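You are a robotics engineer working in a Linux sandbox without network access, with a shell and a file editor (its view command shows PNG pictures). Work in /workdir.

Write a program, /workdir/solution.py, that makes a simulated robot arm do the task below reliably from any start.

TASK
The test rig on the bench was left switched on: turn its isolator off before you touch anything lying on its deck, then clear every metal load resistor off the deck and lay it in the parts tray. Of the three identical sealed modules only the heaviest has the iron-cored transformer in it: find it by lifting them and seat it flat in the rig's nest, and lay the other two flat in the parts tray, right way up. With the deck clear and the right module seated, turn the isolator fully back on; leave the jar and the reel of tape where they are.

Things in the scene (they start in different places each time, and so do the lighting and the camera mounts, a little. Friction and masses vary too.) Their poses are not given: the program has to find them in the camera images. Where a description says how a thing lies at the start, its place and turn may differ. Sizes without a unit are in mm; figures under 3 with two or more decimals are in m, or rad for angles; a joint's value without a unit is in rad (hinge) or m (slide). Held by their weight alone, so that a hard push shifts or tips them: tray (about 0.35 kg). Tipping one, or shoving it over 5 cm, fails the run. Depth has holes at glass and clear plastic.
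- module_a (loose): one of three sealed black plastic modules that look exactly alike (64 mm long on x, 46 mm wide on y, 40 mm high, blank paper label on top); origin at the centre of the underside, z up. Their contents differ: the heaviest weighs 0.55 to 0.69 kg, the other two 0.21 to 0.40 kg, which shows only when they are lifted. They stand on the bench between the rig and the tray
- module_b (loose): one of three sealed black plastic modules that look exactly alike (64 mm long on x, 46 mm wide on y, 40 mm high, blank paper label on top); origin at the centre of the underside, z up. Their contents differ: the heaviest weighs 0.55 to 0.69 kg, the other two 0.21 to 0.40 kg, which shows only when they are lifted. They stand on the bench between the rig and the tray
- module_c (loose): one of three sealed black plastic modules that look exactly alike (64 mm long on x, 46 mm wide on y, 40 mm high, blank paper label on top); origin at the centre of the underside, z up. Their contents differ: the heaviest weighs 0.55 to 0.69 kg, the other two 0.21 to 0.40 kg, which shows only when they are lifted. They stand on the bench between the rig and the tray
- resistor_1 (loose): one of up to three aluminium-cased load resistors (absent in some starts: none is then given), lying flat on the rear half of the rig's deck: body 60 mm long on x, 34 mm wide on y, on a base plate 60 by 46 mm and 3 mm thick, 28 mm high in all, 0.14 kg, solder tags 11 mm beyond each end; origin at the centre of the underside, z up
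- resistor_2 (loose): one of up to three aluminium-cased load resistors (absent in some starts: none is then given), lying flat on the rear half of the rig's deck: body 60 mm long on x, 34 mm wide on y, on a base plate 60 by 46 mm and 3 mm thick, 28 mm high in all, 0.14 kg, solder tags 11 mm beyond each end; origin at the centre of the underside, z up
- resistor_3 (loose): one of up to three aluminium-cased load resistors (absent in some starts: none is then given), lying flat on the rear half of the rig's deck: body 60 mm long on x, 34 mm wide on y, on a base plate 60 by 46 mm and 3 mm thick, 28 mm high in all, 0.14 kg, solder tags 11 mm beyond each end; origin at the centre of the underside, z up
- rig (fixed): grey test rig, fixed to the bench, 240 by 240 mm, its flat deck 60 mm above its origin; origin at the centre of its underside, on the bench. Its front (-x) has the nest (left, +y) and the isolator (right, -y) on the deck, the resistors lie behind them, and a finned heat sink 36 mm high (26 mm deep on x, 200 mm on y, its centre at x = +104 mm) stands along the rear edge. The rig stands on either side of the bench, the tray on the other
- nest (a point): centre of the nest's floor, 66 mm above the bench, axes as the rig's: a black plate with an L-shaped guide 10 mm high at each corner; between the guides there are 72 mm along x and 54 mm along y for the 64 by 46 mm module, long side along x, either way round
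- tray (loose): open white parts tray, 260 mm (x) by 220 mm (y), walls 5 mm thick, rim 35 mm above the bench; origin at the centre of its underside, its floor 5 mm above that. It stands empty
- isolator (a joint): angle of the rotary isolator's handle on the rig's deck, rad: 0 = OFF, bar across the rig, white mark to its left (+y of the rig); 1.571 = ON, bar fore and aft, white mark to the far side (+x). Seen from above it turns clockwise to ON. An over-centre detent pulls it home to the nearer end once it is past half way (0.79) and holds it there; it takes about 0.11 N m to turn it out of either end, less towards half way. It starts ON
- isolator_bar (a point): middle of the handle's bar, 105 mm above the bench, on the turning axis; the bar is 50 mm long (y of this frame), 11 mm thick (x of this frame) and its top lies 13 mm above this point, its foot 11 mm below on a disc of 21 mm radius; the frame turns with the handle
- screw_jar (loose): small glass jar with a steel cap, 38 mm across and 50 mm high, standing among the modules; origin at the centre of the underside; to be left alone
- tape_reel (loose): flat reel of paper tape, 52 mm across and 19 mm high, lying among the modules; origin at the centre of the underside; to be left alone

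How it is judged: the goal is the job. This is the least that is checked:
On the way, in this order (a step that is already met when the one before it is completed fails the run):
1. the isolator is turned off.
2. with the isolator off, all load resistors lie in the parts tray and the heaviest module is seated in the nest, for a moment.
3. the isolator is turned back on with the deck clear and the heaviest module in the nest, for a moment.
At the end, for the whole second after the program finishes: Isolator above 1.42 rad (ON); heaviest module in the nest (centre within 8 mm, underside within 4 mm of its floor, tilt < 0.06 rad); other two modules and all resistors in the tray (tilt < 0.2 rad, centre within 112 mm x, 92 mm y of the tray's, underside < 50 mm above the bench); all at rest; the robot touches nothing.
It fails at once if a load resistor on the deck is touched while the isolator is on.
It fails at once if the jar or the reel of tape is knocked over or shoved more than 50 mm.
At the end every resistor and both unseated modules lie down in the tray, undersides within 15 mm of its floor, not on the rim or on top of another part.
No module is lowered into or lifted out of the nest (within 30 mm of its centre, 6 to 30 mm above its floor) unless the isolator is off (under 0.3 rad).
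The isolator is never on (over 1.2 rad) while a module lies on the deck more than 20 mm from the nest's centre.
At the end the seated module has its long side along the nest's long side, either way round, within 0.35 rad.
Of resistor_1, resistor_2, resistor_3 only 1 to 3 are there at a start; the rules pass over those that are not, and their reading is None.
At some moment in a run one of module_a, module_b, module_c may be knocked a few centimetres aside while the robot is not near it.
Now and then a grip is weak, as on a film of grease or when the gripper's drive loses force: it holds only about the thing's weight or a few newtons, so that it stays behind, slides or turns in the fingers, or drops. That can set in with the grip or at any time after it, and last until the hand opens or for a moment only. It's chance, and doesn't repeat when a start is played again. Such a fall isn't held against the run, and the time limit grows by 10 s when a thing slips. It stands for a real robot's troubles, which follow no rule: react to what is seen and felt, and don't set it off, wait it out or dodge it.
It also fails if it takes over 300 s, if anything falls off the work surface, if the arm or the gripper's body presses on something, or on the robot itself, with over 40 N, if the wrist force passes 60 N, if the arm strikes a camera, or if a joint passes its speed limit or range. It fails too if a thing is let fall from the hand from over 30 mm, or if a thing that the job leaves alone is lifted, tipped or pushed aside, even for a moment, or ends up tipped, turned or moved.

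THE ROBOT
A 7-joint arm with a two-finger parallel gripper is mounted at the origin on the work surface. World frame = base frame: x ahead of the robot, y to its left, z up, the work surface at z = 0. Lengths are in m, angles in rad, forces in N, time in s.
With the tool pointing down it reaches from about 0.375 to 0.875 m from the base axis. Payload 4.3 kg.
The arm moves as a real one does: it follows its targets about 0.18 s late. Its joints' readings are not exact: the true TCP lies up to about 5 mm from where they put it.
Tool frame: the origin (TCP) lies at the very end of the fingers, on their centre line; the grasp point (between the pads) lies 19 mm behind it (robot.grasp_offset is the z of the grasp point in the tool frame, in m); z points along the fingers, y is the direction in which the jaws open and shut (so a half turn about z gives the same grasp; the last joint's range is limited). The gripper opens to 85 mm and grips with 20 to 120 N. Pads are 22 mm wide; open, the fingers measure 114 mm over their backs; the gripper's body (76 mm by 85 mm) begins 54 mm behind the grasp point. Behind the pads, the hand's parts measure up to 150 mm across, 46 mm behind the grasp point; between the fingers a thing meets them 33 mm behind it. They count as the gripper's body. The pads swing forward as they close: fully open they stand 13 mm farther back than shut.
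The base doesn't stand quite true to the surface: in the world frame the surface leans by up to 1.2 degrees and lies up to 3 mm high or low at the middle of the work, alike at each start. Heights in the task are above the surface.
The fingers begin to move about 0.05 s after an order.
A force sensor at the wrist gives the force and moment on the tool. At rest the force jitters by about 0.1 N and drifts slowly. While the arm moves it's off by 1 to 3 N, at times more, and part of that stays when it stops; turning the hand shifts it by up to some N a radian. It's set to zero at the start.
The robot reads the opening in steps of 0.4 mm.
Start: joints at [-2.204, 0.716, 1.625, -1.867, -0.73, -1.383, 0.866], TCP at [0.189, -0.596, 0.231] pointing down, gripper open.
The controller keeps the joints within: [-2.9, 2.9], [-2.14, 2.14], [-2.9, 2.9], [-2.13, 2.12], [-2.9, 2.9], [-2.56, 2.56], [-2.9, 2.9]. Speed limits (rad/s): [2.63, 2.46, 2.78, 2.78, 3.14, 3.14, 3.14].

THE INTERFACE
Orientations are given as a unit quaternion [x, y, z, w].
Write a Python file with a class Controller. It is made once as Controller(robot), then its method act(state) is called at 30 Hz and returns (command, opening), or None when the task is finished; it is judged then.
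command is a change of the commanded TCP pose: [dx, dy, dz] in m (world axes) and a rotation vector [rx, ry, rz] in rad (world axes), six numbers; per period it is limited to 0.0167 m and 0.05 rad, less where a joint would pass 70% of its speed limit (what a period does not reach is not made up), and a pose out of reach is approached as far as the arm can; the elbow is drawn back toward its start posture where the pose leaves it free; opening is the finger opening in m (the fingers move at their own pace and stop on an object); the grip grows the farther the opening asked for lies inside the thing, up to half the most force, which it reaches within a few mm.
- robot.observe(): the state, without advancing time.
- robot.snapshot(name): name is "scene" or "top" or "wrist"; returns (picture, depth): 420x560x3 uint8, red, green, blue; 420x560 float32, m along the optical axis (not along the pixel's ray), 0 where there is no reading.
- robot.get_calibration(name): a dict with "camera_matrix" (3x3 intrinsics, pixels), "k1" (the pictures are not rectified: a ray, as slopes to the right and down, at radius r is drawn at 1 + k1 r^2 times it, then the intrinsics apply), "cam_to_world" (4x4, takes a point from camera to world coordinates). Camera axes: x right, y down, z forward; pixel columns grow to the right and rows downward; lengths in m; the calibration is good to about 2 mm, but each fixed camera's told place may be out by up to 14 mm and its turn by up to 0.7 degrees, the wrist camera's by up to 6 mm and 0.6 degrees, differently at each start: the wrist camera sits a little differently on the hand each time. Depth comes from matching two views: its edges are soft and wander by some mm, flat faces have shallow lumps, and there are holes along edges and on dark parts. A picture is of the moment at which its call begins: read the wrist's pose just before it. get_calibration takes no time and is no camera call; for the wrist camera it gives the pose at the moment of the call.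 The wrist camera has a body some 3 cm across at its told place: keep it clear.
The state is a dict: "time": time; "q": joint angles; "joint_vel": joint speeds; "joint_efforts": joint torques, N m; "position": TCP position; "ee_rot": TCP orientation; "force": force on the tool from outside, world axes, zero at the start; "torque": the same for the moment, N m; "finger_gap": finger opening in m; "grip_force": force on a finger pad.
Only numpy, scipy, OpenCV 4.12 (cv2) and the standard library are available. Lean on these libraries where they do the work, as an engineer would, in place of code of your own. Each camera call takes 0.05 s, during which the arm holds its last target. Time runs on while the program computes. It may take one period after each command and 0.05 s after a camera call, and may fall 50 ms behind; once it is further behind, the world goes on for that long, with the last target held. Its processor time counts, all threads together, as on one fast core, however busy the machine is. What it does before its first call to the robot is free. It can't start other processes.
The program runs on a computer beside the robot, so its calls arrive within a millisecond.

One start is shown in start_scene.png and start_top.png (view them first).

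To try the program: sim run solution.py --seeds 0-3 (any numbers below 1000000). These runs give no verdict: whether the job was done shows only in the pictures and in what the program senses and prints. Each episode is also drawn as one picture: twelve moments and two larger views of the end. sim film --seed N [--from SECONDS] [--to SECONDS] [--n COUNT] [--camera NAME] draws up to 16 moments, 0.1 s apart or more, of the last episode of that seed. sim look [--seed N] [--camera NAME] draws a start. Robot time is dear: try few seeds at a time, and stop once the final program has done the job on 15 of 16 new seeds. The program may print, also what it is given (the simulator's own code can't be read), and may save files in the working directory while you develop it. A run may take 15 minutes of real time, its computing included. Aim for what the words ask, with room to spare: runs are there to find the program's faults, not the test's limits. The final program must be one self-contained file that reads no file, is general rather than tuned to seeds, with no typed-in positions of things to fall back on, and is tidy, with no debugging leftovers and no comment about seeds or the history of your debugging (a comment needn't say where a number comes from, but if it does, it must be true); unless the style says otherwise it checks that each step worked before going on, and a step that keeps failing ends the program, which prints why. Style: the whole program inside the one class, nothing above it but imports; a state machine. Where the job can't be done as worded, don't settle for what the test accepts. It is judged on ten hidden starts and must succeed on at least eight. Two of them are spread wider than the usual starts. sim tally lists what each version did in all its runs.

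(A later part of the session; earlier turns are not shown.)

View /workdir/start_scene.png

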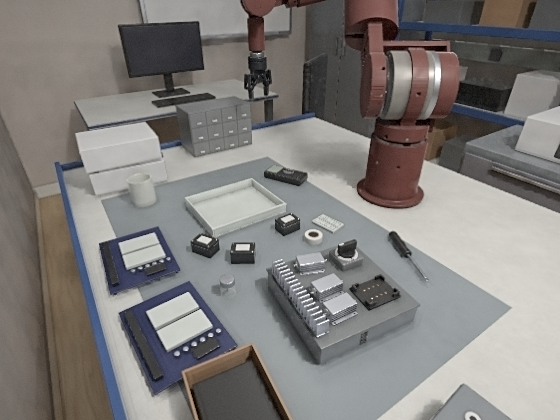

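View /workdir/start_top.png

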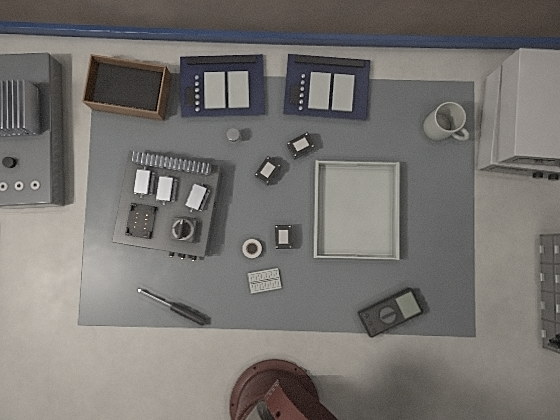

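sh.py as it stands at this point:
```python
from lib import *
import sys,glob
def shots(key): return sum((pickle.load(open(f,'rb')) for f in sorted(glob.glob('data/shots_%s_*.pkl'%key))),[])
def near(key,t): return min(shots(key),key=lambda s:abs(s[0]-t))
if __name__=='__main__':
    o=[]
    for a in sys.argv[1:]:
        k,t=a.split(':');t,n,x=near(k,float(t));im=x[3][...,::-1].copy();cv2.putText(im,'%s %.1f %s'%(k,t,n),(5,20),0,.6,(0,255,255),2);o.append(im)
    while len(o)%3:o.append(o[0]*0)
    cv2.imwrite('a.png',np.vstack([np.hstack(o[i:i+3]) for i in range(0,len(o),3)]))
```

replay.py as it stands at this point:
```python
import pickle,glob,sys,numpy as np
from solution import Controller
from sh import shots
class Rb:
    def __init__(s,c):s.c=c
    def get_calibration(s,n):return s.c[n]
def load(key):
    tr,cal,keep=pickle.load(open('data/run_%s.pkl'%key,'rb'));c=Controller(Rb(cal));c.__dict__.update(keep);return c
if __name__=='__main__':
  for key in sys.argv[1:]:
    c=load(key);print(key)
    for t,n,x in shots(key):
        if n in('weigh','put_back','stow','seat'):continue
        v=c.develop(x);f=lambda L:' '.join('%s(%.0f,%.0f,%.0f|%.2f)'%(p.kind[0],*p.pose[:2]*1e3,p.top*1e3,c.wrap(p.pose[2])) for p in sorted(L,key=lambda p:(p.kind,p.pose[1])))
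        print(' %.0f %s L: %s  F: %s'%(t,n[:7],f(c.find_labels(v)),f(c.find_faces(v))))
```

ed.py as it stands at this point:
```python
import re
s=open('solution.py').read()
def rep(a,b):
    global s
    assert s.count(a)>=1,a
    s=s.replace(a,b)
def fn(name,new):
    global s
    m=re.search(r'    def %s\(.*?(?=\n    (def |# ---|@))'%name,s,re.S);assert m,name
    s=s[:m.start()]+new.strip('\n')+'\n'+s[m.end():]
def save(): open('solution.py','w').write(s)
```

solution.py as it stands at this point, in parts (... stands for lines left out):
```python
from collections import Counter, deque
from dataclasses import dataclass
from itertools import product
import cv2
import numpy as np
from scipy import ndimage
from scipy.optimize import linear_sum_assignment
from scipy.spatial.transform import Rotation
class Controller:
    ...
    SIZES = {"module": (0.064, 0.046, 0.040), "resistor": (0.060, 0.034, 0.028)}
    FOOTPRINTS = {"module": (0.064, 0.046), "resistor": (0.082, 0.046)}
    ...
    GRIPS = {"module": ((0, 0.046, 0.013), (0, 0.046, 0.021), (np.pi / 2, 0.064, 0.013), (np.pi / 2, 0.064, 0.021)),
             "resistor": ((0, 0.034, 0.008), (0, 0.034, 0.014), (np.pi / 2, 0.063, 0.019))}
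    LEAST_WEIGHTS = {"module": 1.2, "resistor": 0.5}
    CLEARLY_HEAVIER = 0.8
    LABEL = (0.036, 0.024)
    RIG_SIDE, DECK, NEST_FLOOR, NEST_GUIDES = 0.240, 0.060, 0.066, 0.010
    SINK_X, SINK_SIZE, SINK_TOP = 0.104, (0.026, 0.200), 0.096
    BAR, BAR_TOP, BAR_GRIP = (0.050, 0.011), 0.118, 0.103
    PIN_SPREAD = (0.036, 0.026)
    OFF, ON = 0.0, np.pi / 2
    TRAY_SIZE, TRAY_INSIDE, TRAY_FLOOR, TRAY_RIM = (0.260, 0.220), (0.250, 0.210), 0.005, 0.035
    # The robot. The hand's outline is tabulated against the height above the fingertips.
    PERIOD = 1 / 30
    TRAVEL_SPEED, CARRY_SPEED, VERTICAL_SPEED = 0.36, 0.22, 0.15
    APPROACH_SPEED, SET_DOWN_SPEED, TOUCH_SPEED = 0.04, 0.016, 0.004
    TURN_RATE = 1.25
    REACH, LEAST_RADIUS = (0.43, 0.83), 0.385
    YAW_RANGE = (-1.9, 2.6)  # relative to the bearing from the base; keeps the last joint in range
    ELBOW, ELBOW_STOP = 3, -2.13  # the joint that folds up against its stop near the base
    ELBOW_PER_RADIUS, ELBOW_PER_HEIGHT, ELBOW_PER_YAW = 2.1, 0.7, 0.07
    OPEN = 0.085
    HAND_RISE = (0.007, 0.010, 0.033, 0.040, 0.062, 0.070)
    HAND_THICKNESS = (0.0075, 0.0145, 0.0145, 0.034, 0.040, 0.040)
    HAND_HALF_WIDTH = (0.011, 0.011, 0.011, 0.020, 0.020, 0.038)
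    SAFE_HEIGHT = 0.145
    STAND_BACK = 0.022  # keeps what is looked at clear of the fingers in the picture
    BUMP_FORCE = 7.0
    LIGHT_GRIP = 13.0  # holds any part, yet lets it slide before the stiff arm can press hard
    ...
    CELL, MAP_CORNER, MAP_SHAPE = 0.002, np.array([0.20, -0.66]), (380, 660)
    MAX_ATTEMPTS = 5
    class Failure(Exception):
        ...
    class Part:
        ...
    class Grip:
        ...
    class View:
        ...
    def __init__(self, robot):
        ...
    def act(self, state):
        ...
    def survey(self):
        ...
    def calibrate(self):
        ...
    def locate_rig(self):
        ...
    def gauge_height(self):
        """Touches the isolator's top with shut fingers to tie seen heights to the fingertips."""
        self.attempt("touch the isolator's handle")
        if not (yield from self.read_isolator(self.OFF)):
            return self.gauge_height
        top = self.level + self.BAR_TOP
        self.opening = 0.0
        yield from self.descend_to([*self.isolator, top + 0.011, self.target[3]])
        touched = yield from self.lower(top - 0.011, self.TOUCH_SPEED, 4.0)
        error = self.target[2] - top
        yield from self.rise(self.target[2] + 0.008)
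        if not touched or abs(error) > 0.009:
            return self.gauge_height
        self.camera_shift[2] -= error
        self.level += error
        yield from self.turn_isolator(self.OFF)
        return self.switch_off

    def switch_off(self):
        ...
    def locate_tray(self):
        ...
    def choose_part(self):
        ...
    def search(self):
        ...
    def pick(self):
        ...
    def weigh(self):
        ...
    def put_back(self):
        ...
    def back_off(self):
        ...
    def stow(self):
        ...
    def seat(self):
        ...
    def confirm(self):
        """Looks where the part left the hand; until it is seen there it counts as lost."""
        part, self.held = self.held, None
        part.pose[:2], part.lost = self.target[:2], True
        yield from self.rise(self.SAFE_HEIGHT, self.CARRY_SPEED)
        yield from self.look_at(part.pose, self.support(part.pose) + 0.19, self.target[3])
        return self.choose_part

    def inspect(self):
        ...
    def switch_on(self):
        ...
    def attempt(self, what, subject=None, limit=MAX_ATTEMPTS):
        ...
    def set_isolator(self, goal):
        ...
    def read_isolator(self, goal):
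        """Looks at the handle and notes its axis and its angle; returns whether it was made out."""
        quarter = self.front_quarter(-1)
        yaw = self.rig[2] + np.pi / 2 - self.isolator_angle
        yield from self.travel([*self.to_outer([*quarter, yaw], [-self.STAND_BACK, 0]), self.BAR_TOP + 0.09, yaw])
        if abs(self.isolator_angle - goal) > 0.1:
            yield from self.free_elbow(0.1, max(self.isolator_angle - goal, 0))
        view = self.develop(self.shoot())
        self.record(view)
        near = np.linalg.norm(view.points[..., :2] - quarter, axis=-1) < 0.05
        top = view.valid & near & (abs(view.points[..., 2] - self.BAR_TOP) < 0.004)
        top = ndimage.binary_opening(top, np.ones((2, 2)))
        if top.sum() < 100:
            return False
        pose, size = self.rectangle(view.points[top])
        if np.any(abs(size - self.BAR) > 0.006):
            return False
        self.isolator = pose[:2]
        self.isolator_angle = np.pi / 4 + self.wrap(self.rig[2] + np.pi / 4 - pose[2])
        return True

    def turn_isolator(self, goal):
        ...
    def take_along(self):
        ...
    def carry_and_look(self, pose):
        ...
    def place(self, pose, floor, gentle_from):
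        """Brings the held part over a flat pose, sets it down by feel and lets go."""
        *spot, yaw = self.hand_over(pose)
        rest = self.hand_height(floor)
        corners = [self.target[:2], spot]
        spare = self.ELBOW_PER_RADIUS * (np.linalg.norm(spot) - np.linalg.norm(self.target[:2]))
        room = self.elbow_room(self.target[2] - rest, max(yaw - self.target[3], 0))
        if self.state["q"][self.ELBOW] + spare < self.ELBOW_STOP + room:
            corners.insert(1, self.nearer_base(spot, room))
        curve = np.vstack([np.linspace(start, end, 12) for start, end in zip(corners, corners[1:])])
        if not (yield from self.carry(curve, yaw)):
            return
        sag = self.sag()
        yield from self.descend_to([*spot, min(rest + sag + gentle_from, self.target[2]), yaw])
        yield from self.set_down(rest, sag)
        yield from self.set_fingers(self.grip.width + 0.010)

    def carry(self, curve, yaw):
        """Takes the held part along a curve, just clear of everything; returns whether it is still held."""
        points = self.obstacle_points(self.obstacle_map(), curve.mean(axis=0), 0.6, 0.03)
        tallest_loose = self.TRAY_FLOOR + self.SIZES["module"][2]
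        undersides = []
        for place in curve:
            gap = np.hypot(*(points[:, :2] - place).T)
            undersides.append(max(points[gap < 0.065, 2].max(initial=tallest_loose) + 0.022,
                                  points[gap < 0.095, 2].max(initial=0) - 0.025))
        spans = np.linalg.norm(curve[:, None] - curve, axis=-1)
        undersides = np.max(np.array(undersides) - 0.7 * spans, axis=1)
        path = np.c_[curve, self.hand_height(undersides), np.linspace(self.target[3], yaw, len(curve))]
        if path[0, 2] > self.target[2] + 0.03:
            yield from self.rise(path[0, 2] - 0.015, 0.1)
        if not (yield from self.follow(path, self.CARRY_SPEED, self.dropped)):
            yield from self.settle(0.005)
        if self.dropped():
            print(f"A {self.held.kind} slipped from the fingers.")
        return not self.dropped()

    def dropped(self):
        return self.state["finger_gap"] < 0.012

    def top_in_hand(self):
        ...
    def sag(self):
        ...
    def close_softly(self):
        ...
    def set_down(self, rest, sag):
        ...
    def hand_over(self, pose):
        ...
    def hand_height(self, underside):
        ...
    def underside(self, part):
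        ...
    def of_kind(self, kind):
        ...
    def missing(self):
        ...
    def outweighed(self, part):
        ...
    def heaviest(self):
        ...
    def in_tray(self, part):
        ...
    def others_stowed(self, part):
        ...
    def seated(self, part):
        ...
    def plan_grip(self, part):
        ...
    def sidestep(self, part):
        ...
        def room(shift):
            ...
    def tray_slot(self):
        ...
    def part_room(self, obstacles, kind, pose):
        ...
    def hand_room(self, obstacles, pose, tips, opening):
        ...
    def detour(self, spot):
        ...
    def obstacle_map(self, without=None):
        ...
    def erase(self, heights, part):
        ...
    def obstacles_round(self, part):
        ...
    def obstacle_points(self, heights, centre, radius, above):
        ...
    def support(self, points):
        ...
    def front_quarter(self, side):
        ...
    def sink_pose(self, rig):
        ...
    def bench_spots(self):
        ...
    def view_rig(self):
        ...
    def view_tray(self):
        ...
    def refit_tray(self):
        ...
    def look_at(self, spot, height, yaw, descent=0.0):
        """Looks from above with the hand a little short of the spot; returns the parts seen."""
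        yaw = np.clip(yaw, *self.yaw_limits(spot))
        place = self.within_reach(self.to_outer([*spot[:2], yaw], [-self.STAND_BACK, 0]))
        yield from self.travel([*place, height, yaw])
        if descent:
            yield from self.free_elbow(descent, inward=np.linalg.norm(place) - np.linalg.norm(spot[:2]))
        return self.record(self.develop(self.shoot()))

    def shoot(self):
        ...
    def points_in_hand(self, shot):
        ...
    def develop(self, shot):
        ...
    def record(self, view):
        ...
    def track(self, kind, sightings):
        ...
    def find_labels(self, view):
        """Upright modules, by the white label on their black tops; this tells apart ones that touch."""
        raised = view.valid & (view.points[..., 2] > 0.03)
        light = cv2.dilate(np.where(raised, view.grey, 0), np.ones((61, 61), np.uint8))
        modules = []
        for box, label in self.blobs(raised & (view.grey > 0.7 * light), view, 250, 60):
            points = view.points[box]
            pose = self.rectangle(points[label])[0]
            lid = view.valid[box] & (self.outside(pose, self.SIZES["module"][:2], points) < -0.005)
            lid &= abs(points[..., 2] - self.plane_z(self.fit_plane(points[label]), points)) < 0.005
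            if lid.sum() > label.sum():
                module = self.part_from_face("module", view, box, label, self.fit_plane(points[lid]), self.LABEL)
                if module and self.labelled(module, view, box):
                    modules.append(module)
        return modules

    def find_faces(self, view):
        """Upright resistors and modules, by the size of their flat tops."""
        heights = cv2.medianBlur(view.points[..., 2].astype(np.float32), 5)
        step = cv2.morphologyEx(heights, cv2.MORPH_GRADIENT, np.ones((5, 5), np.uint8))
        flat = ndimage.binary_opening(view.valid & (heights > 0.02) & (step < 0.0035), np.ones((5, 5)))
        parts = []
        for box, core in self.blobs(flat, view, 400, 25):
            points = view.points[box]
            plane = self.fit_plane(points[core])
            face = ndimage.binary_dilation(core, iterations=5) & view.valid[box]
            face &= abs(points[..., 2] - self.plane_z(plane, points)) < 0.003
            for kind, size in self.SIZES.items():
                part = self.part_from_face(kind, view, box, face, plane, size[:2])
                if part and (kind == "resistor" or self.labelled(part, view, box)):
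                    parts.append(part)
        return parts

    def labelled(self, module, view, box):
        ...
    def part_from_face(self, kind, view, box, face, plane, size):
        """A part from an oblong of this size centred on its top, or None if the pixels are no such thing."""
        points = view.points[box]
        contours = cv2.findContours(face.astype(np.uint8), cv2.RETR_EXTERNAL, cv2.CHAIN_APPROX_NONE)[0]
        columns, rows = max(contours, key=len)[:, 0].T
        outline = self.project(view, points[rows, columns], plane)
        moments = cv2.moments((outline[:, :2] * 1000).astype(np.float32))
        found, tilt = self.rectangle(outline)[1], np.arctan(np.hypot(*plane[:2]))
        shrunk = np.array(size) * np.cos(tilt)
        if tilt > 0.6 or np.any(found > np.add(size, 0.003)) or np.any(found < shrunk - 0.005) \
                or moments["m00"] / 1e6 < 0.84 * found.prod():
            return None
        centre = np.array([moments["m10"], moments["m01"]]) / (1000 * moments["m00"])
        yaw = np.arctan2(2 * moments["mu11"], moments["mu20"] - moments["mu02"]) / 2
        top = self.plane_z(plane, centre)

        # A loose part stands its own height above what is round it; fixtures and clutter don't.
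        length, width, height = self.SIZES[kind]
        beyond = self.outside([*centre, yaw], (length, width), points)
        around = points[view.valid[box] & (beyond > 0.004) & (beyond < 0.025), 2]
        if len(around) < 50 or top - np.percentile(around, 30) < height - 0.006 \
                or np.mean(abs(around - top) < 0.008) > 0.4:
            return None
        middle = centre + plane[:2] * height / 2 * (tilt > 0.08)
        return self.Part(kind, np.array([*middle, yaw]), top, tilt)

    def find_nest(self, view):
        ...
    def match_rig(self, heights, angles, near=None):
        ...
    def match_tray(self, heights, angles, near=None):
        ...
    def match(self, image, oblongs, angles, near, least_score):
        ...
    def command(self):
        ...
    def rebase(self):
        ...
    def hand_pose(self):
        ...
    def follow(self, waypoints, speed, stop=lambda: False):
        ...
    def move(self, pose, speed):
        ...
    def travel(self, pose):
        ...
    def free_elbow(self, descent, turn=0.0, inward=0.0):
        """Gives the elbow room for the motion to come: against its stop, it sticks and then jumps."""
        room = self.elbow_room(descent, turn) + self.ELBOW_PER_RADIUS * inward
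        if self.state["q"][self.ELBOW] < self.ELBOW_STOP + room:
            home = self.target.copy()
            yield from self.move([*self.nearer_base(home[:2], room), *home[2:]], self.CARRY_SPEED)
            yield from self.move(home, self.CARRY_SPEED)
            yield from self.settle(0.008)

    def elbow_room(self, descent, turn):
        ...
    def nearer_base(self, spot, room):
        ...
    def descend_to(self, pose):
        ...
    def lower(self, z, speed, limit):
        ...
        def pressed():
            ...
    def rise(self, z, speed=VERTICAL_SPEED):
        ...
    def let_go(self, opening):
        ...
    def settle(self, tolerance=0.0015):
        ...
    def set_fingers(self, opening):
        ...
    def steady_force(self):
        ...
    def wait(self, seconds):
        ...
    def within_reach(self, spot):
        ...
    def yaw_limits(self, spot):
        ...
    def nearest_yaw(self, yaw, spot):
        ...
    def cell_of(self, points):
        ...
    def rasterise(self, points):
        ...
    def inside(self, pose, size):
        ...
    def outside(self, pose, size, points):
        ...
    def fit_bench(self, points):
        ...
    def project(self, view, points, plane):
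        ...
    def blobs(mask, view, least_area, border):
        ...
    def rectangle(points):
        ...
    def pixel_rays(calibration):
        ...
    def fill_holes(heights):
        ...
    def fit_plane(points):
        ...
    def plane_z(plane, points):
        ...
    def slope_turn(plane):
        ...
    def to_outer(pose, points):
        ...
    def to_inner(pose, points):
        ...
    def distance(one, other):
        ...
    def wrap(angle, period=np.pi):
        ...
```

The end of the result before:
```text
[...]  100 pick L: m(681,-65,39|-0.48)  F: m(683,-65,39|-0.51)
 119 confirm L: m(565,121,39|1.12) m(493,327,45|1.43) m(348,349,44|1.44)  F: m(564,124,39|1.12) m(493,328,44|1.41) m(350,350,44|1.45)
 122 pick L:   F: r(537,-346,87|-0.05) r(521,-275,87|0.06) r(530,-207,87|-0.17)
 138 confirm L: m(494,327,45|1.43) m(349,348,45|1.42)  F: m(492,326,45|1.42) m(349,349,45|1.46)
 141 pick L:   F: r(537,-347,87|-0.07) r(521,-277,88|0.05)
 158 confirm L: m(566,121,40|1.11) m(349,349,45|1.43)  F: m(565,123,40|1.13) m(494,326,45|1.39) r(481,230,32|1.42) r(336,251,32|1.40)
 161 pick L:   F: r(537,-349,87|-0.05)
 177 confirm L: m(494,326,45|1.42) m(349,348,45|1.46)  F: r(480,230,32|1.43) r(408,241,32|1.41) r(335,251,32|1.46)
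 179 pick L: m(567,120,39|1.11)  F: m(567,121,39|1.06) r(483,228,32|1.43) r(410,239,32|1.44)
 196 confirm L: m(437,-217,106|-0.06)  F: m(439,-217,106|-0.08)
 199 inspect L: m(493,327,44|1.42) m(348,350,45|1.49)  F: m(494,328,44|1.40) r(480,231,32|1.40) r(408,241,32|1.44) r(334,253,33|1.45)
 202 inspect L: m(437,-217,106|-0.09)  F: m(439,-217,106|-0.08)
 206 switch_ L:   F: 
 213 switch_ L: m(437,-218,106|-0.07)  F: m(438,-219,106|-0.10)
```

```bash
cd /workdir; python3 sh.py 488_-275:138 514_321:118.7 517_-294:110; python3 - <<'E'
from replay import *
import sh,cv2
for key,t in (('488_-275',138),('517_-294',110),('514_321',118.7)):
    c=load(key);v=c.develop(sh.near(key,t)[2]);o=c.part_from_face
    def p(kind,view,box,face,plane,size):
        r=o(kind,view,box,face,plane,size);pts=view.points[box][face];print(kind,size,pts.mean(0).round(3),c.rectangle(c.project(view,pts,plane))[1].round(4),plane[:2].round(3),r is not None);return r
    c.part_from_face=p;c.find_faces(v);c.find_labels(v);print()
E
```

View /workdir/a.png

```text
module (0.064, 0.046) [0.349 0.35  0.045] [0.0614 0.0436] [0.001 0.003] True
resistor (0.06, 0.034) [0.349 0.35  0.045] [0.0614 0.0436] [0.001 0.003] False
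module (0.064, 0.046) [0.492 0.327 0.045] [0.062  0.0475] [ 0.003 -0.002] True
resistor (0.06, 0.034) [0.492 0.327 0.045] [0.062  0.0475] [ 0.003 -0.002] False
module (0.064, 0.046) [0.19  0.288 0.023] [0.0975 0.0197] [-0.222  0.04 ] False
resistor (0.06, 0.034) [0.19  0.288 0.023] [0.0975 0.0197] [-0.222  0.04 ] False
module (0.064, 0.046) [0.334 0.252 0.032] [0.063  0.0343] [ 0.005 -0.001] False
resistor (0.06, 0.034) [0.334 0.252 0.032] [0.063  0.0343] [ 0.005 -0.001] False
module (0.036, 0.024) [0.349 0.348 0.045] [0.0354 0.0239] [0.001 0.005] True
module (0.036, 0.024) [0.494 0.327 0.045] [0.0358 0.0239] [-0.003 -0.001] True
module (0.036, 0.024) [0.334 0.25  0.033] [0.0602 0.0318] [0.007 0.002] False

module (0.064, 0.046) [ 0.568 -0.359  0.088] [0.0598 0.0371] [ 0.001 -0.001] False
resistor (0.06, 0.034) [ 0.568 -0.359  0.088] [0.0598 0.0371] [ 0.001 -0.001] False
module (0.064, 0.046) [ 0.561 -0.216  0.088] [0.0614 0.0344] [-0.006 -0.001] False
resistor (0.06, 0.034) [ 0.561 -0.216  0.088] [0.0614 0.0344] [-0.006 -0.001] True
module (0.064, 0.046) [ 0.552 -0.286  0.088] [0.0621 0.0355] [-0.008 -0.002] False
resistor (0.06, 0.034) [ 0.552 -0.286  0.088] [0.0621 0.0355] [-0.008 -0.002] True
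module (0.064, 0.046) [ 0.456 -0.245  0.066] [0.0886 0.0686] [ 0.004 -0.001] False
resistor (0.06, 0.034) [ 0.456 -0.245  0.066] [0.0886 0.0686] [ 0.004 -0.001] False
module (0.036, 0.024) [ 0.648 -0.002  0.04 ] [0.0366 0.0245] [-0.003 -0.003] True
module (0.036, 0.024) [ 0.586 -0.222  0.086] [0.0364 0.0169] [-0.131  0.015] False
module (0.036, 0.024) [ 0.574 -0.327  0.06 ] [0.0398 0.0111] [ 0.004 -0.076] False
module (0.036, 0.024) [ 0.481 -0.375  0.085] [0.0366 0.0098] [-0.19   0.164] False

module (0.064, 0.046) [ 0.412 -0.461  0.045] [0.0617 0.0456] [-0.005 -0.002] True
resistor (0.06, 0.034) [ 0.412 -0.461  0.045] [0.0617 0.0456] [-0.005 -0.002] False
module (0.064, 0.046) [ 0.557 -0.468  0.044] [0.0627 0.044 ] [ 0.005 -0.003] True
resistor (0.06, 0.034) [ 0.557 -0.468  0.044] [0.0627 0.044 ] [ 0.005 -0.003] False
module (0.036, 0.024) [ 0.41  -0.463  0.045] [0.0352 0.0241] [-0.004 -0.002] True
module (0.036, 0.024) [ 0.558 -0.468  0.045] [0.0346 0.0227] [ 0.004 -0.002] True
module (0.036, 0.024) [ 0.655 -0.532  0.068] [0.0447 0.0108] [ 0.563 -4.963] False
```

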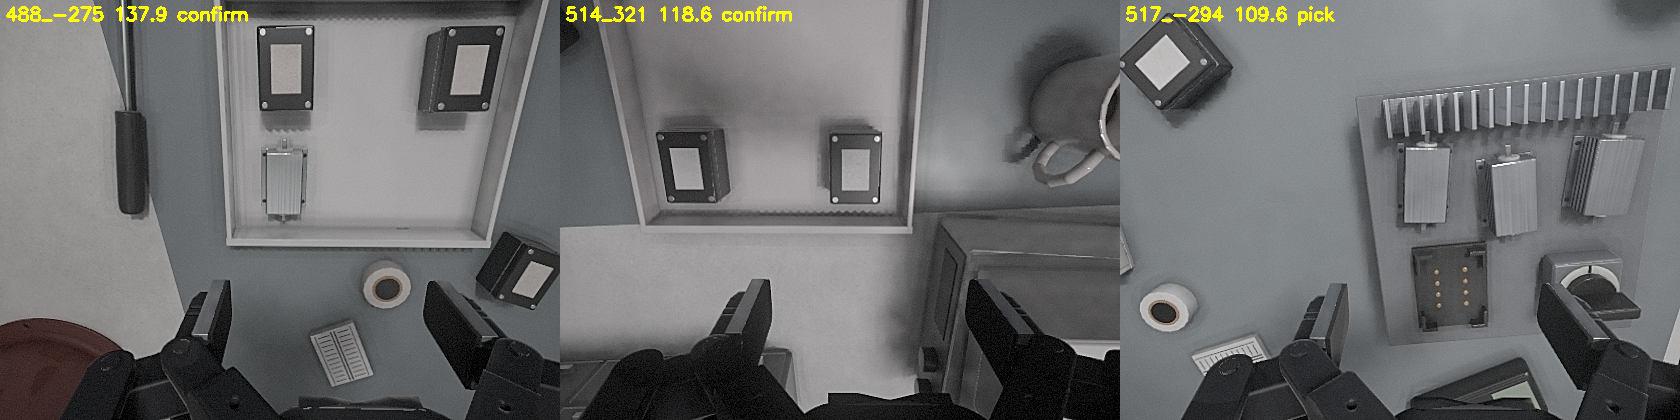

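```bash
cd /workdir; python3 - <<'E'
from ed import *
rep("np.any(found > np.add(size, 0.003))","np.any(found > 1.13 * np.array(size))")
rep("""            if lid.sum() > label.sum():
                module = self.part_from_face("module", view, box, label, self.fit_plane(points[lid]), self.LABEL)
                if module and self.labelled(module, view, box):
                    modules.append(module)
""","""            if not (lid & ~label).any() or not (lid & label).any():
                continue
            grey = view.grey[box]
            label = lid & (grey > (np.median(grey[label]) + np.median(grey[lid & ~label])) / 2)
            module = self.part_from_face("module", view, box, label, self.fit_plane(points[lid]), self.LABEL)
            if module and self.labelled(module, view, box):
                modules.append(module)
""")
rep("""        points = view.points[box]
        contours =""","""        if face.sum() < 200:
            return None
        points = view.points[box]
        contours =""")
rep("(view.grey > 0.7 * light)","(view.grey > 0.65 * light)")
rep("ELBOW_STOP = 3, -2.13","ELBOW_STOP = 3, -2.12")
rep("self.free_elbow(0.1, max(self.isolator_angle - goal, 0))","self.free_elbow(quarter, 0.1, max(self.isolator_angle - goal, 0))")
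rep("self.free_elbow(descent, inward=np.linalg.norm(place) - np.linalg.norm(spot[:2]))","self.free_elbow(spot, descent)")
fn('free_elbow','''
    def free_elbow(self, spot, descent, turn=0.0):
        """Gives the elbow room for the motion to come: against its stop, it sticks and then jumps."""
        dip = self.elbow_dip(spot, descent, turn)
        if dip is not None:
            home = self.target.copy()
            yield from self.move([*dip, *home[2:]], self.CARRY_SPEED)
            yield from self.move(home, self.CARRY_SPEED)
            yield from self.settle(0.008)
''')
fn('elbow_room','''
    def elbow_dip(self, spot, descent, turn):
        """A place nearer the base to go by way of, since coming back outward unfolds the elbow.

        None if the elbow can already go to the spot, descend and turn anticlockwise by so much.
        """
        radius = np.linalg.norm(spot[:2])
        room = 0.025 + self.ELBOW_PER_HEIGHT * descent + self.ELBOW_PER_YAW * turn
        there = self.state["q"][self.ELBOW] + self.ELBOW_PER_RADIUS * (radius - np.linalg.norm(self.target[:2]))
        if there > self.ELBOW_STOP + room:
            return None
        return np.array(spot[:2]) * max(radius - room / self.ELBOW_PER_RADIUS - 0.008, self.LEAST_RADIUS) / radius
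''')
import ed,re
ed.s=re.sub(r'    def nearer_base\(.*?(?=    def descend_to)','',ed.s,flags=re.S)
rep("""        corners = [self.target[:2], spot]
        spare = self.ELBOW_PER_RADIUS * (np.linalg.norm(spot) - np.linalg.norm(self.target[:2]))
        room = self.elbow_room(self.target[2] - rest, max(yaw - self.target[3], 0))
        if self.state["q"][self.ELBOW] + spare < self.ELBOW_STOP + room:
            corners.insert(1, self.nearer_base(spot, room))
""","""        dip = self.elbow_dip(spot, self.target[2] - rest, max(yaw - self.target[3], 0))
        corners = [corner for corner in (self.target[:2], dip, spot) if corner is not None]
""")
rep("""        yield from self.descend_to([*spot, min(rest + sag + gentle_from, self.target[2]), yaw])
""","""        if (yield from self.follow([[*spot, min(rest + sag + gentle_from, self.target[2]), yaw]], 0.1, self.dropped)):
            return
        yield from self.settle()
        if self.dropped():
            return
""")
rep("""        if self.dropped():
            print(f"A {self.held.kind} slipped from the fingers.")
        return not""","""        return not""")
rep("""        part, self.held = self.held, None
""","""        part, self.held = self.held, None
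        if self.dropped():
            print(f"A {part.kind} slipped from the fingers.")
""")
rep('return self.state["finger_gap"] < 0.012','return self.state["finger_gap"] < self.grip.width - 0.008')
rep("nan=0.022","nan=0.03")
rep("""        self.level += error
        yield from self.turn_isolator(self.OFF)
""","")
save()
E
python3 replay.py 488_-275 514_321 | grep -E "^ (138|119|61|29) "; cat solution.py
```

```text
 29 locate_ L: m(466,-84,40|1.13) m(677,-66,39|-0.45) m(567,120,39|1.11)  F: m(468,-82,40|1.09) m(677,-65,39|-0.47) m(569,118,39|1.03) r(530,-203,87|-0.13)
 61 pick L:   F: 
 119 confirm L: m(565,121,39|1.12) m(493,327,45|1.44) m(348,349,44|1.42)  F: m(564,124,39|1.12) m(493,328,44|1.41) m(350,350,44|1.45)
 138 confirm L: m(494,327,45|1.45) m(349,348,45|1.43)  F: m(492,326,45|1.42) m(349,349,45|1.46)
 119 confirm L: m(557,-471,45|1.52) m(410,-463,45|1.53)  F: m(557,-469,45|1.52) m(412,-462,45|1.54)
from collections import Counter, deque
from dataclasses import dataclass
from itertools import product

import cv2
import numpy as np
from scipy import ndimage
from scipy.optimize import linear_sum_assignment
from scipy.spatial.transform import Rotation


class Controller:
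    """Isolates the test rig, clears its deck, seats the heaviest module and switches on again.

    A state machine: each state is a generator that yields once per control period and returns
    the next state. The top camera finds the rig and the tray roughly; all else is measured with
    the wrist camera, whose mounting is calibrated on the rig at the start.

    Work is done in the bench frame (z normal to the bench). A hand pose is [x, y, z, yaw] with
    the fingers pointing down, and a flat pose is [x, y, yaw]. Units: m, rad, N, s.
    """

    # The things. SIZES: length, width and height of the body that is gripped.
    SIZES = {"module": (0.064, 0.046, 0.040), "resistor": (0.060, 0.034, 0.028)}
    FOOTPRINTS = {"module": (0.064, 0.046), "resistor": (0.082, 0.046)}
    # Ways to grip: the hand's turn from the part, the width spanned, the fingertips' height.
    GRIPS = {"module": ((0, 0.046, 0.013), (0, 0.046, 0.021), (np.pi / 2, 0.064, 0.013), (np.pi / 2, 0.064, 0.021)),
             "resistor": ((0, 0.034, 0.008), (0, 0.034, 0.014), (np.pi / 2, 0.063, 0.019))}
    LEAST_WEIGHTS = {"module": 1.2, "resistor": 0.5}
    CLEARLY_HEAVIER = 0.8
    LABEL = (0.036, 0.024)
    RIG_SIDE, DECK, NEST_FLOOR, NEST_GUIDES = 0.240, 0.060, 0.066, 0.010
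    SINK_X, SINK_SIZE, SINK_TOP = 0.104, (0.026, 0.200), 0.096
    BAR, BAR_TOP, BAR_GRIP = (0.050, 0.011), 0.118, 0.103
    PIN_SPREAD = (0.036, 0.026)
    OFF, ON = 0.0, np.pi / 2
    TRAY_SIZE, TRAY_INSIDE, TRAY_FLOOR, TRAY_RIM = (0.260, 0.220), (0.250, 0.210), 0.005, 0.035

    # The robot. The hand's outline is tabulated against the height above the fingertips.
    PERIOD = 1 / 30
    TRAVEL_SPEED, CARRY_SPEED, VERTICAL_SPEED = 0.36, 0.22, 0.15
    APPROACH_SPEED, SET_DOWN_SPEED, TOUCH_SPEED = 0.04, 0.016, 0.004
    TURN_RATE = 1.25
    REACH, LEAST_RADIUS = (0.43, 0.83), 0.385
    YAW_RANGE = (-1.9, 2.6)  # relative to the bearing from the base; keeps the last joint in range
    ELBOW, ELBOW_STOP = 3, -2.12  # the joint that folds up against its stop near the base
    ELBOW_PER_RADIUS, ELBOW_PER_HEIGHT, ELBOW_PER_YAW = 2.1, 0.7, 0.07
    OPEN = 0.085
    HAND_RISE = (0.007, 0.010, 0.033, 0.040, 0.062, 0.070)
    HAND_THICKNESS = (0.0075, 0.0145, 0.0145, 0.034, 0.040, 0.040)
    HAND_HALF_WIDTH = (0.011, 0.011, 0.011, 0.020, 0.020, 0.038)
    SAFE_HEIGHT = 0.145
    STAND_BACK = 0.022  # keeps what is looked at clear of the fingers in the picture
    BUMP_FORCE = 7.0
    LIGHT_GRIP = 13.0  # holds any part, yet lets it slide before the stiff arm can press hard

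    # The height map of the bench.
    CELL, MAP_CORNER, MAP_SHAPE = 0.002, np.array([0.20, -0.66]), (380, 660)

    MAX_ATTEMPTS = 5

    class Failure(Exception):
        """The job cannot be carried on; the message says why."""

    @dataclass(eq=False)
    class Part:
        kind: str
        pose: np.ndarray
        top: float  # height of the top face's centre above the bench
        tilt: float
        weight: float = None
        lost: bool = False

    @dataclass
    class Grip:
        turn: float  # yaw of the hand relative to the part
        ahead: float  # the part's centre on the hand's x axis
        tips: float  # height of the fingertips above the part's underside
        width: float
        opening: float
        room: float  # least gap beside a finger on the way down
        score: float
        top: float = None  # the part's top on the hand's z axis, as seen when gripped

    @dataclass
    class View:
        picture: np.ndarray
        grey: np.ndarray
        points: np.ndarray  # per pixel: x, y and the height above the bench
        valid: np.ndarray
        hidden: np.ndarray  # pixels on the hand or at the picture's edge
        eye: np.ndarray
        plane: np.ndarray  # the bench as seen: z = plane . (x, y, 1)

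    def __init__(self, robot):
        self.robot = robot
        self.rays = {name: self.pixel_rays(robot.get_calibration(name)) for name in ("top", "wrist")}
        cells = np.moveaxis(np.indices(self.MAP_SHAPE), 0, -1)
        self.cells = (self.MAP_CORNER + (cells + 0.5) * self.CELL).astype(np.float32)
        self.heights = np.full(self.MAP_SHAPE, np.nan, np.float32)
        self.overview = None  # the top camera's map, for where the wrist camera has not looked
        self.bench_turn, self.bench_origin = Rotation.identity(), np.zeros(3)
        self.camera_turn, self.camera_shift = Rotation.identity(), np.zeros(3)
        self.rig = self.tray = self.nest = self.isolator = None
        self.isolator_angle = self.ON
        self.level = 0.0  # z of the bench under the hand at the last look
        self.parts = []
        self.part = self.held = self.grip = None
        self.attempts = Counter()

        self.state = self.target = self.sent = None
        self.forces = deque(maxlen=12)
        self.opening = self.OPEN
        self.steps = self.survey()

    def act(self, state):
        self.state = state
        self.forces.append(state["force"])
        if self.target is None:
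            self.rebase()
        while True:
            try:
                next(self.steps)
                return self.command(), self.opening
            except StopIteration as finished:
                if finished.value is None:
                    return None
                self.steps = finished.value()
            except self.Failure as reason:
                print(f"Stopped at {state['time']:.0f} s: {reason}")
                return None

    # ------------------------------------------------------------------ states

    def survey(self):
        """Finds the rig and the tray roughly from above."""
        self.attempt("find the rig and the tray")
        yield
        calibration = self.robot.get_calibration("top")
        depth = self.robot.snapshot("top")[1]
        matrix = calibration["cam_to_world"]
        points = (self.rays["top"] * depth[..., None])[depth > 0] @ matrix[:3, :3].T + matrix[:3, 3]
        points = points[self.cell_of(points[:, :2])[1]]
        points[:, 2] -= self.plane_z(self.fit_bench(points[::5]), points)
        self.overview = self.fill_holes(self.rasterise(points))
        self.rig = self.match_rig(self.overview, np.radians(np.arange(-45, 45, 3)))
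        self.tray = self.match_tray(self.overview, np.radians(np.arange(-90, 90, 4)))
        return self.survey if self.rig is None or self.tray is None else self.calibrate

    def calibrate(self):
        """Sees the nest from opposite sides: what differs is the wrist camera's mounting error."""
        retry = self.attempt("calibrate the wrist camera on the nest")
        nest = self.front_quarter(1)
        first_yaw = np.clip(self.rig[2] - np.pi / 2 + 0.2 * retry, *(self.yaw_limits(nest) - [0, np.pi]))
        shots = []
        for yaw in (first_yaw, first_yaw + np.pi):
            yield from self.travel([*nest, 0.21, yaw])
            shots.append(self.shoot())
        hand = self.bench_turn.inv() * shots[0][1]

        planes = [self.develop(shot).plane for shot in shots]
        camera_tilt = self.slope_turn((planes[0] - planes[1]) / 2)
        self.camera_turn = hand.inv() * camera_tilt.inv() * hand * self.camera_turn
        plane = np.mean([self.develop(shot).plane for shot in shots], axis=0)
        self.bench_origin = self.bench_origin + [0, 0, plane[2]]
        self.bench_turn = self.bench_turn * self.slope_turn(plane)
        self.rebase()

        nests = [self.find_nest(self.develop(shot)) for shot in shots]
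        if nests[0] is None or nests[1] is None:
            return self.calibrate
        self.camera_shift += hand.inv().apply([*(nests[1] - nests[0])[:2] / 2, 0])
        self.nest = (nests[0] + nests[1]) / 2
        return self.locate_rig

    def locate_rig(self):
        """Measures the rig, and lines the top camera's findings up with it."""
        self.attempt("measure the rig")
        yield from self.view_rig()
        rig = self.match_rig(np.nan_to_num(self.heights), [self.nest[2]], self.rig)
        if rig is None:
            return self.locate_rig
        error = rig[:2] - self.rig[:2]
        self.overview = ndimage.shift(self.overview, error / self.CELL, order=0)
        self.tray[:2] += error
        self.rig = rig
        return self.gauge_height

    def gauge_height(self):
        """Touches the isolator's top with shut fingers to tie seen heights to the fingertips."""
        self.attempt("touch the isolator's handle")
        if not (yield from self.read_isolator(self.OFF)):
            return self.gauge_height
        top = self.level + self.BAR_TOP
        self.opening = 0.0
        yield from self.descend_to([*self.isolator, top + 0.011, self.target[3]])
        touched = yield from self.lower(top - 0.011, self.TOUCH_SPEED, 4.0)
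        error = self.target[2] - top
        yield from self.rise(self.target[2] + 0.008)
        if not touched or abs(error) > 0.009:
            return self.gauge_height
        self.camera_shift[2] -= error
        return self.switch_off

    def switch_off(self):
        yield from self.set_isolator(self.OFF)
        return self.locate_tray

    def locate_tray(self):
        """Looks over the bench on the way to the tray, then measures the tray."""
        self.attempt("measure the tray")
        for spot in self.bench_spots():
            yield from self.look_at(spot, 0.27, 0.0)
        return self.choose_part if (yield from self.view_tray()) else self.locate_tray

    def choose_part(self):
        """Decides what to handle next from where everything was last seen."""
        yield
        if self.missing():
            return self.search
        modules = self.of_kind("module")
        heaviest = self.heaviest()
        unweighed = [part for part in modules if part.weight is None]
        strays = [part for part in self.parts if part is not heaviest and not self.in_tray(part)]
        stray_modules = [part for part in strays if part.kind == "module"]
        if unweighed or (heaviest and stray_modules):
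            self.part = min(unweighed or stray_modules, key=lambda part: self.distance(part.pose, self.target))
        elif heaviest is None:
            self.attempt("tell the heaviest module from the next")
            for part in sorted(modules, key=lambda part: part.weight)[1:]:
                part.weight = None
            return self.choose_part
        elif strays:
            self.part = max(strays, key=lambda part: (self.plan_grip(part).score,
                                                      -self.distance(part.pose, self.tray)))
        elif not self.seated(heaviest):
            self.part = heaviest
        else:
            return self.inspect
        return self.pick

    def search(self):
        """Looks around for parts that are not where they were last seen."""
        retry = self.attempt("find every part lying right way up", limit=3)
        spots = [part.pose for part in self.parts if part.lost]
        origin = spots[0] if spots else self.target
        spots += sorted([*self.bench_spots(), self.rig, self.tray], key=lambda spot: self.distance(spot, origin))
        for spot in spots:
            yield from self.look_at(spot, 0.27 - 0.03 * retry, (0.0, 1.2, -1.2)[retry])
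            if not self.missing():
                self.attempts["find every part lying right way up"] = 0
                return self.choose_part
        return self.search

    def pick(self):
        """Takes a close look at the part and brings the open fingers down round it."""
        part = self.part
        self.attempt(f"put a {part.kind} in its place", part, limit=9)
        yaw = self.nearest_yaw(part.pose[2] + self.plan_grip(part).turn, part.pose)
        if part not in (yield from self.look_at(part.pose, part.top + 0.11, yaw, descent=0.14)):
            part.lost = True
            return self.choose_part

        grip = self.grip = self.plan_grip(part)
        spot = self.to_outer([*part.pose[:2], part.pose[2] + grip.turn], [-grip.ahead, 0])
        yaw = self.nearest_yaw(part.pose[2] + grip.turn, spot)
        self.opening = grip.opening
        yield from self.descend_to([*spot, self.level + part.top + 0.012, yaw])
        speed = self.APPROACH_SPEED if grip.room > 0.0035 else 1.5 * self.TOUCH_SPEED
        if (yield from self.lower(self.hand_height(self.underside(part)), speed, self.BUMP_FORCE)):
            return self.back_off
        yield from self.settle(0.0025)
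        return self.weigh

    def weigh(self):
        """Grips the part, lifts it clear, checks that it has come along unmoved, and weighs it."""
        part, grip = self.part, self.grip
        tare = yield from self.steady_force()
        yield from self.close_softly()
        if abs(self.state["finger_gap"] - grip.width) > 0.005:
            return self.back_off
        x, y, z, yaw = self.hand_pose()
        grip.width = self.state["finger_gap"]
        grip.tips += z - self.hand_height(self.underside(part))
        grip.ahead = self.to_inner([x, y, yaw], part.pose[:2])[0]
        grip.top = self.top_in_hand()[0]

        shift = self.sidestep(part)
        yield from self.follow(self.target + np.array([[*shift, 0.005, 0], [*shift, 0.016, 0]]), self.APPROACH_SPEED)
        self.opening = 0.0
        yield from self.wait(0.3)
        load = tare - (yield from self.steady_force())
        slid = not abs(self.top_in_hand()[0] - grip.top) < 0.0025
        weak = self.state["grip_force"] < 2 * self.LIGHT_GRIP or load[2] < self.LEAST_WEIGHTS[part.kind]
        if slid or weak or np.linalg.norm(load[:2]) > 3:
            print(f"A {part.kind} does not hang firm and free in the fingers: taking it anew.")
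            return self.put_back

        part.weight = load[2]
        if part.kind == "resistor" or self.outweighed(part):
            return self.stow
        if part is self.heaviest() and self.others_stowed(part):
            # A module that was gripped askew is laid flat in the tray first and taken from there.
            return self.seat if part.tilt < 0.08 else self.stow
        return self.put_back

    def put_back(self):
        if not self.dropped():
            yield from self.set_down(self.hand_height(self.underside(self.part)), self.sag())
        return self.back_off

    def back_off(self):
< truncated lines 318-874 >
...= np.argsort(ndimage.sum_labels(gold, labels, range(1, count + 1)))[-8:] + 1
        pins = np.array([np.average(floor[labels == pin], axis=0, weights=gold[labels == pin]) for pin in strongest])
        pose, size = self.rectangle(pins)
        if np.any(abs(size - self.PIN_SPREAD) > 0.003):
            return None
        return np.array([*pins[:, :2].mean(axis=0), self.rig[2] + self.wrap(pose[2] - self.rig[2])])

    def match_rig(self, heights, angles, near=None):
        """The square deck's flat pose, turned so that the heat sink is at its rear, or None."""
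        side = self.RIG_SIDE
        deck = ((heights > self.DECK - 0.012) & (heights < self.BAR_TOP + 0.01)).astype(np.float32)
        pose = self.match(deck, [((side + 0.04, side + 0.04), -1), ((side, side), 1)], angles, near, 0.5)
        if pose is None or near is not None:
            return pose
        poses = [np.array([*pose[:2], pose[2] + turn * np.pi / 2]) for turn in (-1, 0, 1, 2)]
        return max(poses, key=lambda pose: heights[self.inside(self.sink_pose(pose), self.SINK_SIZE)].mean())

    def match_tray(self, heights, angles, near=None):
        """The empty tray's flat pose, by its rim, or None."""
        rim = np.clip((heights - self.TRAY_FLOOR) / 0.02, 0, 1).astype(np.float32)
        rings = [(np.add(self.TRAY_SIZE, grow), weight) for grow, weight in ((0.03, -0.2), (0.002, 1), (-0.012, -0.1))]
        return self.match(rim, rings, angles, near, 0.25)

    def match(self, image, oblongs, angles, near, least_score):
        """The best flat pose in a map, or near a given pose, for a template of weighted, nested oblongs."""
        half = int(np.hypot(*oblongs[0][0]) / 2 / self.CELL) + 1
        offsets = (np.moveaxis(np.indices((2 * half + 1,) * 2), 0, -1) - half) * self.CELL
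        allowed = np.linalg.norm(self.cells, axis=-1) < self.REACH[1]
        if near is not None:
            allowed = self.inside(near, (0.08, 0.08))
        left, top, width, height = cv2.boundingRect(allowed.astype(np.uint8))
        box = np.s_[top:top + height, left:left + width]
        window = np.pad(image, half)[top:top + height + 2 * half, left:left + width + 2 * half]
        best_score, best = least_score, None
        for angle in angles:
            template = np.zeros(offsets.shape[:2], np.float32)
            for size, weight in oblongs:
                template[self.outside([0, 0, angle], size, offsets) < 0] = weight
            scores = cv2.matchTemplate(window, template, cv2.TM_CCORR) * allowed[box] / np.sum(template == 1)
            if scores.max() > best_score:
                cell = np.unravel_index(scores.argmax(), scores.shape)
                best_score, best = scores.max(), np.array([*self.cells[box][cell], angle], float)
        return best

    # ------------------------------------------------------------------ moving

    def command(self):
        """The step, in the world frame, from the target last sent to the present one."""
        position, turn = self.sent
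        self.sent = (self.bench_turn.apply(self.target[:3]) + self.bench_origin,
                     self.bench_turn * Rotation.from_euler("xz", [np.pi, self.target[3]]))
        return np.r_[self.sent[0] - position, (self.sent[1] * turn.inv()).as_rotvec()]

    def rebase(self):
        """Counts further steps from where the resting hand really is."""
        self.target = self.hand_pose()
        self.sent = self.state["position"], Rotation.from_quat(self.state["ee_rot"])

    def hand_pose(self):
        position = self.bench_turn.inv().apply(self.state["position"] - self.bench_origin)
        ahead = (self.bench_turn.inv() * Rotation.from_quat(self.state["ee_rot"])).apply([1, 0, 0])
        yaw = np.arctan2(ahead[1], ahead[0])
        if self.target is not None:
            yaw = self.target[3] + self.wrap(yaw - self.target[3], 2 * np.pi)
        return np.array([*position, yaw])

    def follow(self, waypoints, speed, stop=lambda: False):
        """Runs the target smoothly through hand poses; returns whether it was stopped on the way."""
        path = np.vstack([self.target, waypoints])
        legs = np.diff(path, axis=0)
        durations = np.maximum(np.linalg.norm(legs[:, :3], axis=1) / speed, abs(legs[:, 3]) / self.TURN_RATE)
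        times = np.r_[0, np.cumsum(durations + 1e-6)] / self.PERIOD
        ramp = int(np.clip(20 * speed, 2, 7))
        ticks = np.arange(1 - ramp, times[-1] + ramp + 1)
        poses = np.array([np.interp(ticks, times, column) for column in path.T]).T
        for pose in ndimage.gaussian_filter1d(poses, ramp / 2, axis=0, mode="nearest", radius=ramp):
            if stop():
                return True
            self.target = pose
            yield
        return False

    def move(self, pose, speed):
        yield from self.follow([pose], speed)

    def travel(self, pose):
        """Takes the empty hand over everything, on an arc about the base, and lets it come to rest."""
        self.opening = self.OPEN
        start = np.array([*self.target[:2], max(self.target[2], self.SAFE_HEIGHT), self.target[3]])
        ends = np.array([start, pose])
        polar = np.c_[np.hypot(ends[:, 0], ends[:, 1]), np.arctan2(ends[:, 1], ends[:, 0]), ends[:, 2:]]
        radius, bearing, z, yaw = np.linspace(*polar, 20).T
        yield from self.follow(np.c_[radius * np.cos(bearing), radius * np.sin(bearing), z, yaw], self.TRAVEL_SPEED)
        yield from self.settle(0.008)

    def free_elbow(self, spot, descent, turn=0.0):
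        """Gives the elbow room for the motion to come: against its stop, it sticks and then jumps."""
        dip = self.elbow_dip(spot, descent, turn)
        if dip is not None:
            home = self.target.copy()
            yield from self.move([*dip, *home[2:]], self.CARRY_SPEED)
            yield from self.move(home, self.CARRY_SPEED)
            yield from self.settle(0.008)

    def elbow_dip(self, spot, descent, turn):
        """A place nearer the base to go by way of, since coming back outward unfolds the elbow.

        None if the elbow can already go to the spot, descend and turn anticlockwise by so much.
        """
        radius = np.linalg.norm(spot[:2])
        room = 0.025 + self.ELBOW_PER_HEIGHT * descent + self.ELBOW_PER_YAW * turn
        there = self.state["q"][self.ELBOW] + self.ELBOW_PER_RADIUS * (radius - np.linalg.norm(self.target[:2]))
        if there > self.ELBOW_STOP + room:
            return None
        return np.array(spot[:2]) * max(radius - room / self.ELBOW_PER_RADIUS - 0.008, self.LEAST_RADIUS) / radius

    def descend_to(self, pose):
        """Lines the hand up with a pose while it is still high, then comes down to it."""
        high = max(pose[2], min(self.target[2], pose[2] + 0.05))
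        if abs(pose[3] - self.target[3]) > 0.3:
            high = self.target[2]
        yield from self.follow([[*pose[:2], high, pose[3]], pose], self.VERTICAL_SPEED)
        yield from self.settle()

    def lower(self, z, speed, limit):
        """Goes straight down to z unless a force is met first; returns whether one was."""
        tare = np.mean(list(self.forces)[-4:], axis=0)

        def pressed():
            return (self.state["force"] - tare)[2] > limit

        touched = yield from self.follow([[*self.target[:2], z, self.target[3]]], speed, pressed)
        for _ in range(5):
            touched = touched or pressed()
            if not touched:
                yield
        if touched:
            self.target[2] = self.hand_pose()[2]
        return touched

    def rise(self, z, speed=VERTICAL_SPEED):
        yield from self.move([*self.target[:2], max(z, self.target[2]), self.target[3]], speed)

    def let_go(self, opening):
        yield from self.set_fingers(opening)
        yield from self.rise(self.target[2] + 0.045)

    def settle(self, tolerance=0.0015):
        """Lets the hand come to rest, and makes up for what it is then short of its target."""
        goal, scale = self.target.copy(), [1, 1, 1, 0.08]
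        for corrections_left in (3, 2, 1, 0):
            poses = deque(maxlen=5)
            for _ in range(45):
                yield
                poses.append(self.hand_pose() * scale)
                if len(poses) == poses.maxlen and np.ptp(poses, axis=0).max() < 0.0005:
                    break
            error = np.linalg.norm((self.hand_pose() - goal) * scale)
            if error < tolerance or not corrections_left:
                break
            self.rebase()
            yield from self.move(goal, 0.06)
            yield from self.wait(0.15)
        if error > tolerance + 0.004:
            raise self.Failure(f"the arm stays {error * 1000:.0f} mm short of where it is sent")

    def set_fingers(self, opening):
        """Orders an opening and waits until the fingers have stopped."""
        self.opening = opening
        gaps = deque(maxlen=7)
        for _ in range(60):
            yield
            gaps.append(self.state["finger_gap"])
            if len(gaps) == gaps.maxlen and np.ptp(list(gaps)[-4:]) < 0.0005:
                return

    def steady_force(self):
        yield from self.wait(self.forces.maxlen * self.PERIOD)
        return np.mean(self.forces, axis=0)

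    def wait(self, seconds):
        for _ in range(round(seconds / self.PERIOD)):
            yield

    def within_reach(self, spot):
        radius = np.linalg.norm(spot)
        return spot * np.clip(radius, *self.REACH) / radius

    def yaw_limits(self, spot):
        return np.arctan2(spot[1], spot[0]) + np.array(self.YAW_RANGE)

    def nearest_yaw(self, yaw, spot):
        """Of the yaws half a turn apart that the wrist can take at a spot, the nearest to the present."""
        low, high = self.yaw_limits(spot)
        options = [option for option in yaw + np.pi * np.arange(-3, 4) if low <= option <= high]
        return min(options, key=lambda option: abs(option - self.target[3]))

    # ------------------------------------------------------------------ geometry

    def cell_of(self, points):
        """The map's indices for places (clipped to the map), and whether they lie on it."""
        index = np.floor((points - self.MAP_CORNER) / self.CELL).astype(int)
        clipped = np.clip(index, 0, np.subtract(self.MAP_SHAPE, 1))
        return (clipped[..., 0], clipped[..., 1]), np.all(index == clipped, axis=-1)

    def rasterise(self, points):
        """A map of the highest point in each cell, NaN where there is none."""
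        (rows, columns), on_map = self.cell_of(points[:, :2])
        heights = np.full(self.MAP_SHAPE, -1, np.float32)
        np.maximum.at(heights, (rows[on_map], columns[on_map]), points[on_map, 2].astype(np.float32))
        return np.where(heights > -1, heights, np.nan)

    def inside(self, pose, size):
        """The map's cells within an oblong."""
        corners = self.to_outer(pose, np.array([[1, 1], [1, -1], [-1, -1], [-1, 1]]) * size / 2)
        low, high = np.transpose(self.cell_of(np.array([corners.min(axis=0), corners.max(axis=0)]))[0])
        box = np.s_[low[0]:high[0] + 1, low[1]:high[1] + 1]
        mask = np.zeros(self.MAP_SHAPE, bool)
        mask[box] = self.outside(pose, size, self.cells[box]) <= 0
        return mask

    def outside(self, pose, size, points):
        """How far points lie outside an oblong, seen from above; negative within it."""
        along, across = np.moveaxis(abs(self.to_inner(pose, points[..., :2])) - np.divide(size, 2), -1, 0)
        return np.maximum(along, across)

    def fit_bench(self, points):
        """The plane that most of the points lie on, near z = 0."""
        plane = np.array([0, 0, np.median(points[abs(points[:, 2]) < 0.04, 2])])
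        for band in (0.015, 0.008, 0.005, 0.003, 0.003):
            plane = self.fit_plane(points[abs(points[:, 2] - self.plane_z(plane, points)) < band])
        return plane

    def project(self, view, points, plane):
        """Where the lines of sight through points meet a plane."""
        above_eye = view.eye[2] - self.plane_z(plane, view.eye)
        drop = above_eye - (points[..., 2] - self.plane_z(plane, points))
        return view.eye + (points - view.eye) * (above_eye / np.maximum(drop, 1e-6))[..., None]

    @staticmethod
    def blobs(mask, view, least_area, border):
        """The mask's patches that are in full view, each as a crop with a border and its pixels there."""
        count, labels, stats, _ = cv2.connectedComponentsWithStats(mask.astype(np.uint8), connectivity=4)
        for index in range(1, count):
            left, top, width, height, area = stats[index]
            if least_area <= area <= 12000:
                box = np.s_[max(top - border, 0):top + height + border, max(left - border, 0):left + width + border]
                patch = labels[box] == index
                if not view.hidden[box][ndimage.binary_dilation(patch, iterations=3)].any():
                    yield box, patch

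    @staticmethod
    def rectangle(points):
        """The flat pose and the size (long side first) of the least oblong round the points."""
        centre, size, angle = cv2.minAreaRect((points[:, :2] * 1000).astype(np.float32))
        yaw = np.radians(angle + 90 * (size[0] < size[1]))
        return np.array([centre[0] / 1000, centre[1] / 1000, yaw]), np.array([max(size), min(size)]) / 1000

    @staticmethod
    def pixel_rays(calibration):
        """Each pixel's line of sight at unit depth."""
        pixels = np.moveaxis(np.indices((420, 560))[::-1], 0, -1).astype(float)
        slopes = cv2.undistortPoints(pixels.reshape(-1, 1, 2), calibration["camera_matrix"],
                                     np.array([calibration["k1"], 0, 0, 0]))
        return np.dstack([slopes.reshape(pixels.shape), np.ones(pixels.shape[:2])])

    @staticmethod
    def fill_holes(heights):
        nearest = ndimage.distance_transform_edt(np.isnan(heights), return_distances=False, return_indices=True)
        return heights[tuple(nearest)]

    @staticmethod
    def fit_plane(points):
        return np.linalg.lstsq(np.c_[points[:, :2], np.ones(len(points))], points[:, 2], rcond=None)[0]

    @staticmethod
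    def plane_z(plane, points):
        return points[..., :2] @ plane[:2] + plane[2]

    @staticmethod
    def slope_turn(plane):
        """The small turn that takes the level to a plane's slope."""
        return Rotation.from_rotvec([plane[1], -plane[0], 0])

    @staticmethod
    def to_outer(pose, points):
        cos, sin = np.cos(pose[2]), np.sin(pose[2])
        return np.asarray(points) @ np.array([[cos, sin], [-sin, cos]]) + pose[:2]

    @staticmethod
    def to_inner(pose, points):
        cos, sin = np.cos(pose[2]), np.sin(pose[2])
        return (points - np.asarray(pose[:2])) @ np.array([[cos, -sin], [sin, cos]])

    @staticmethod
    def distance(one, other):
        return np.hypot(one[0] - other[0], one[1] - other[1])

    @staticmethod
    def wrap(angle, period=np.pi):
        return (angle + period / 2) % period - period / 2
```

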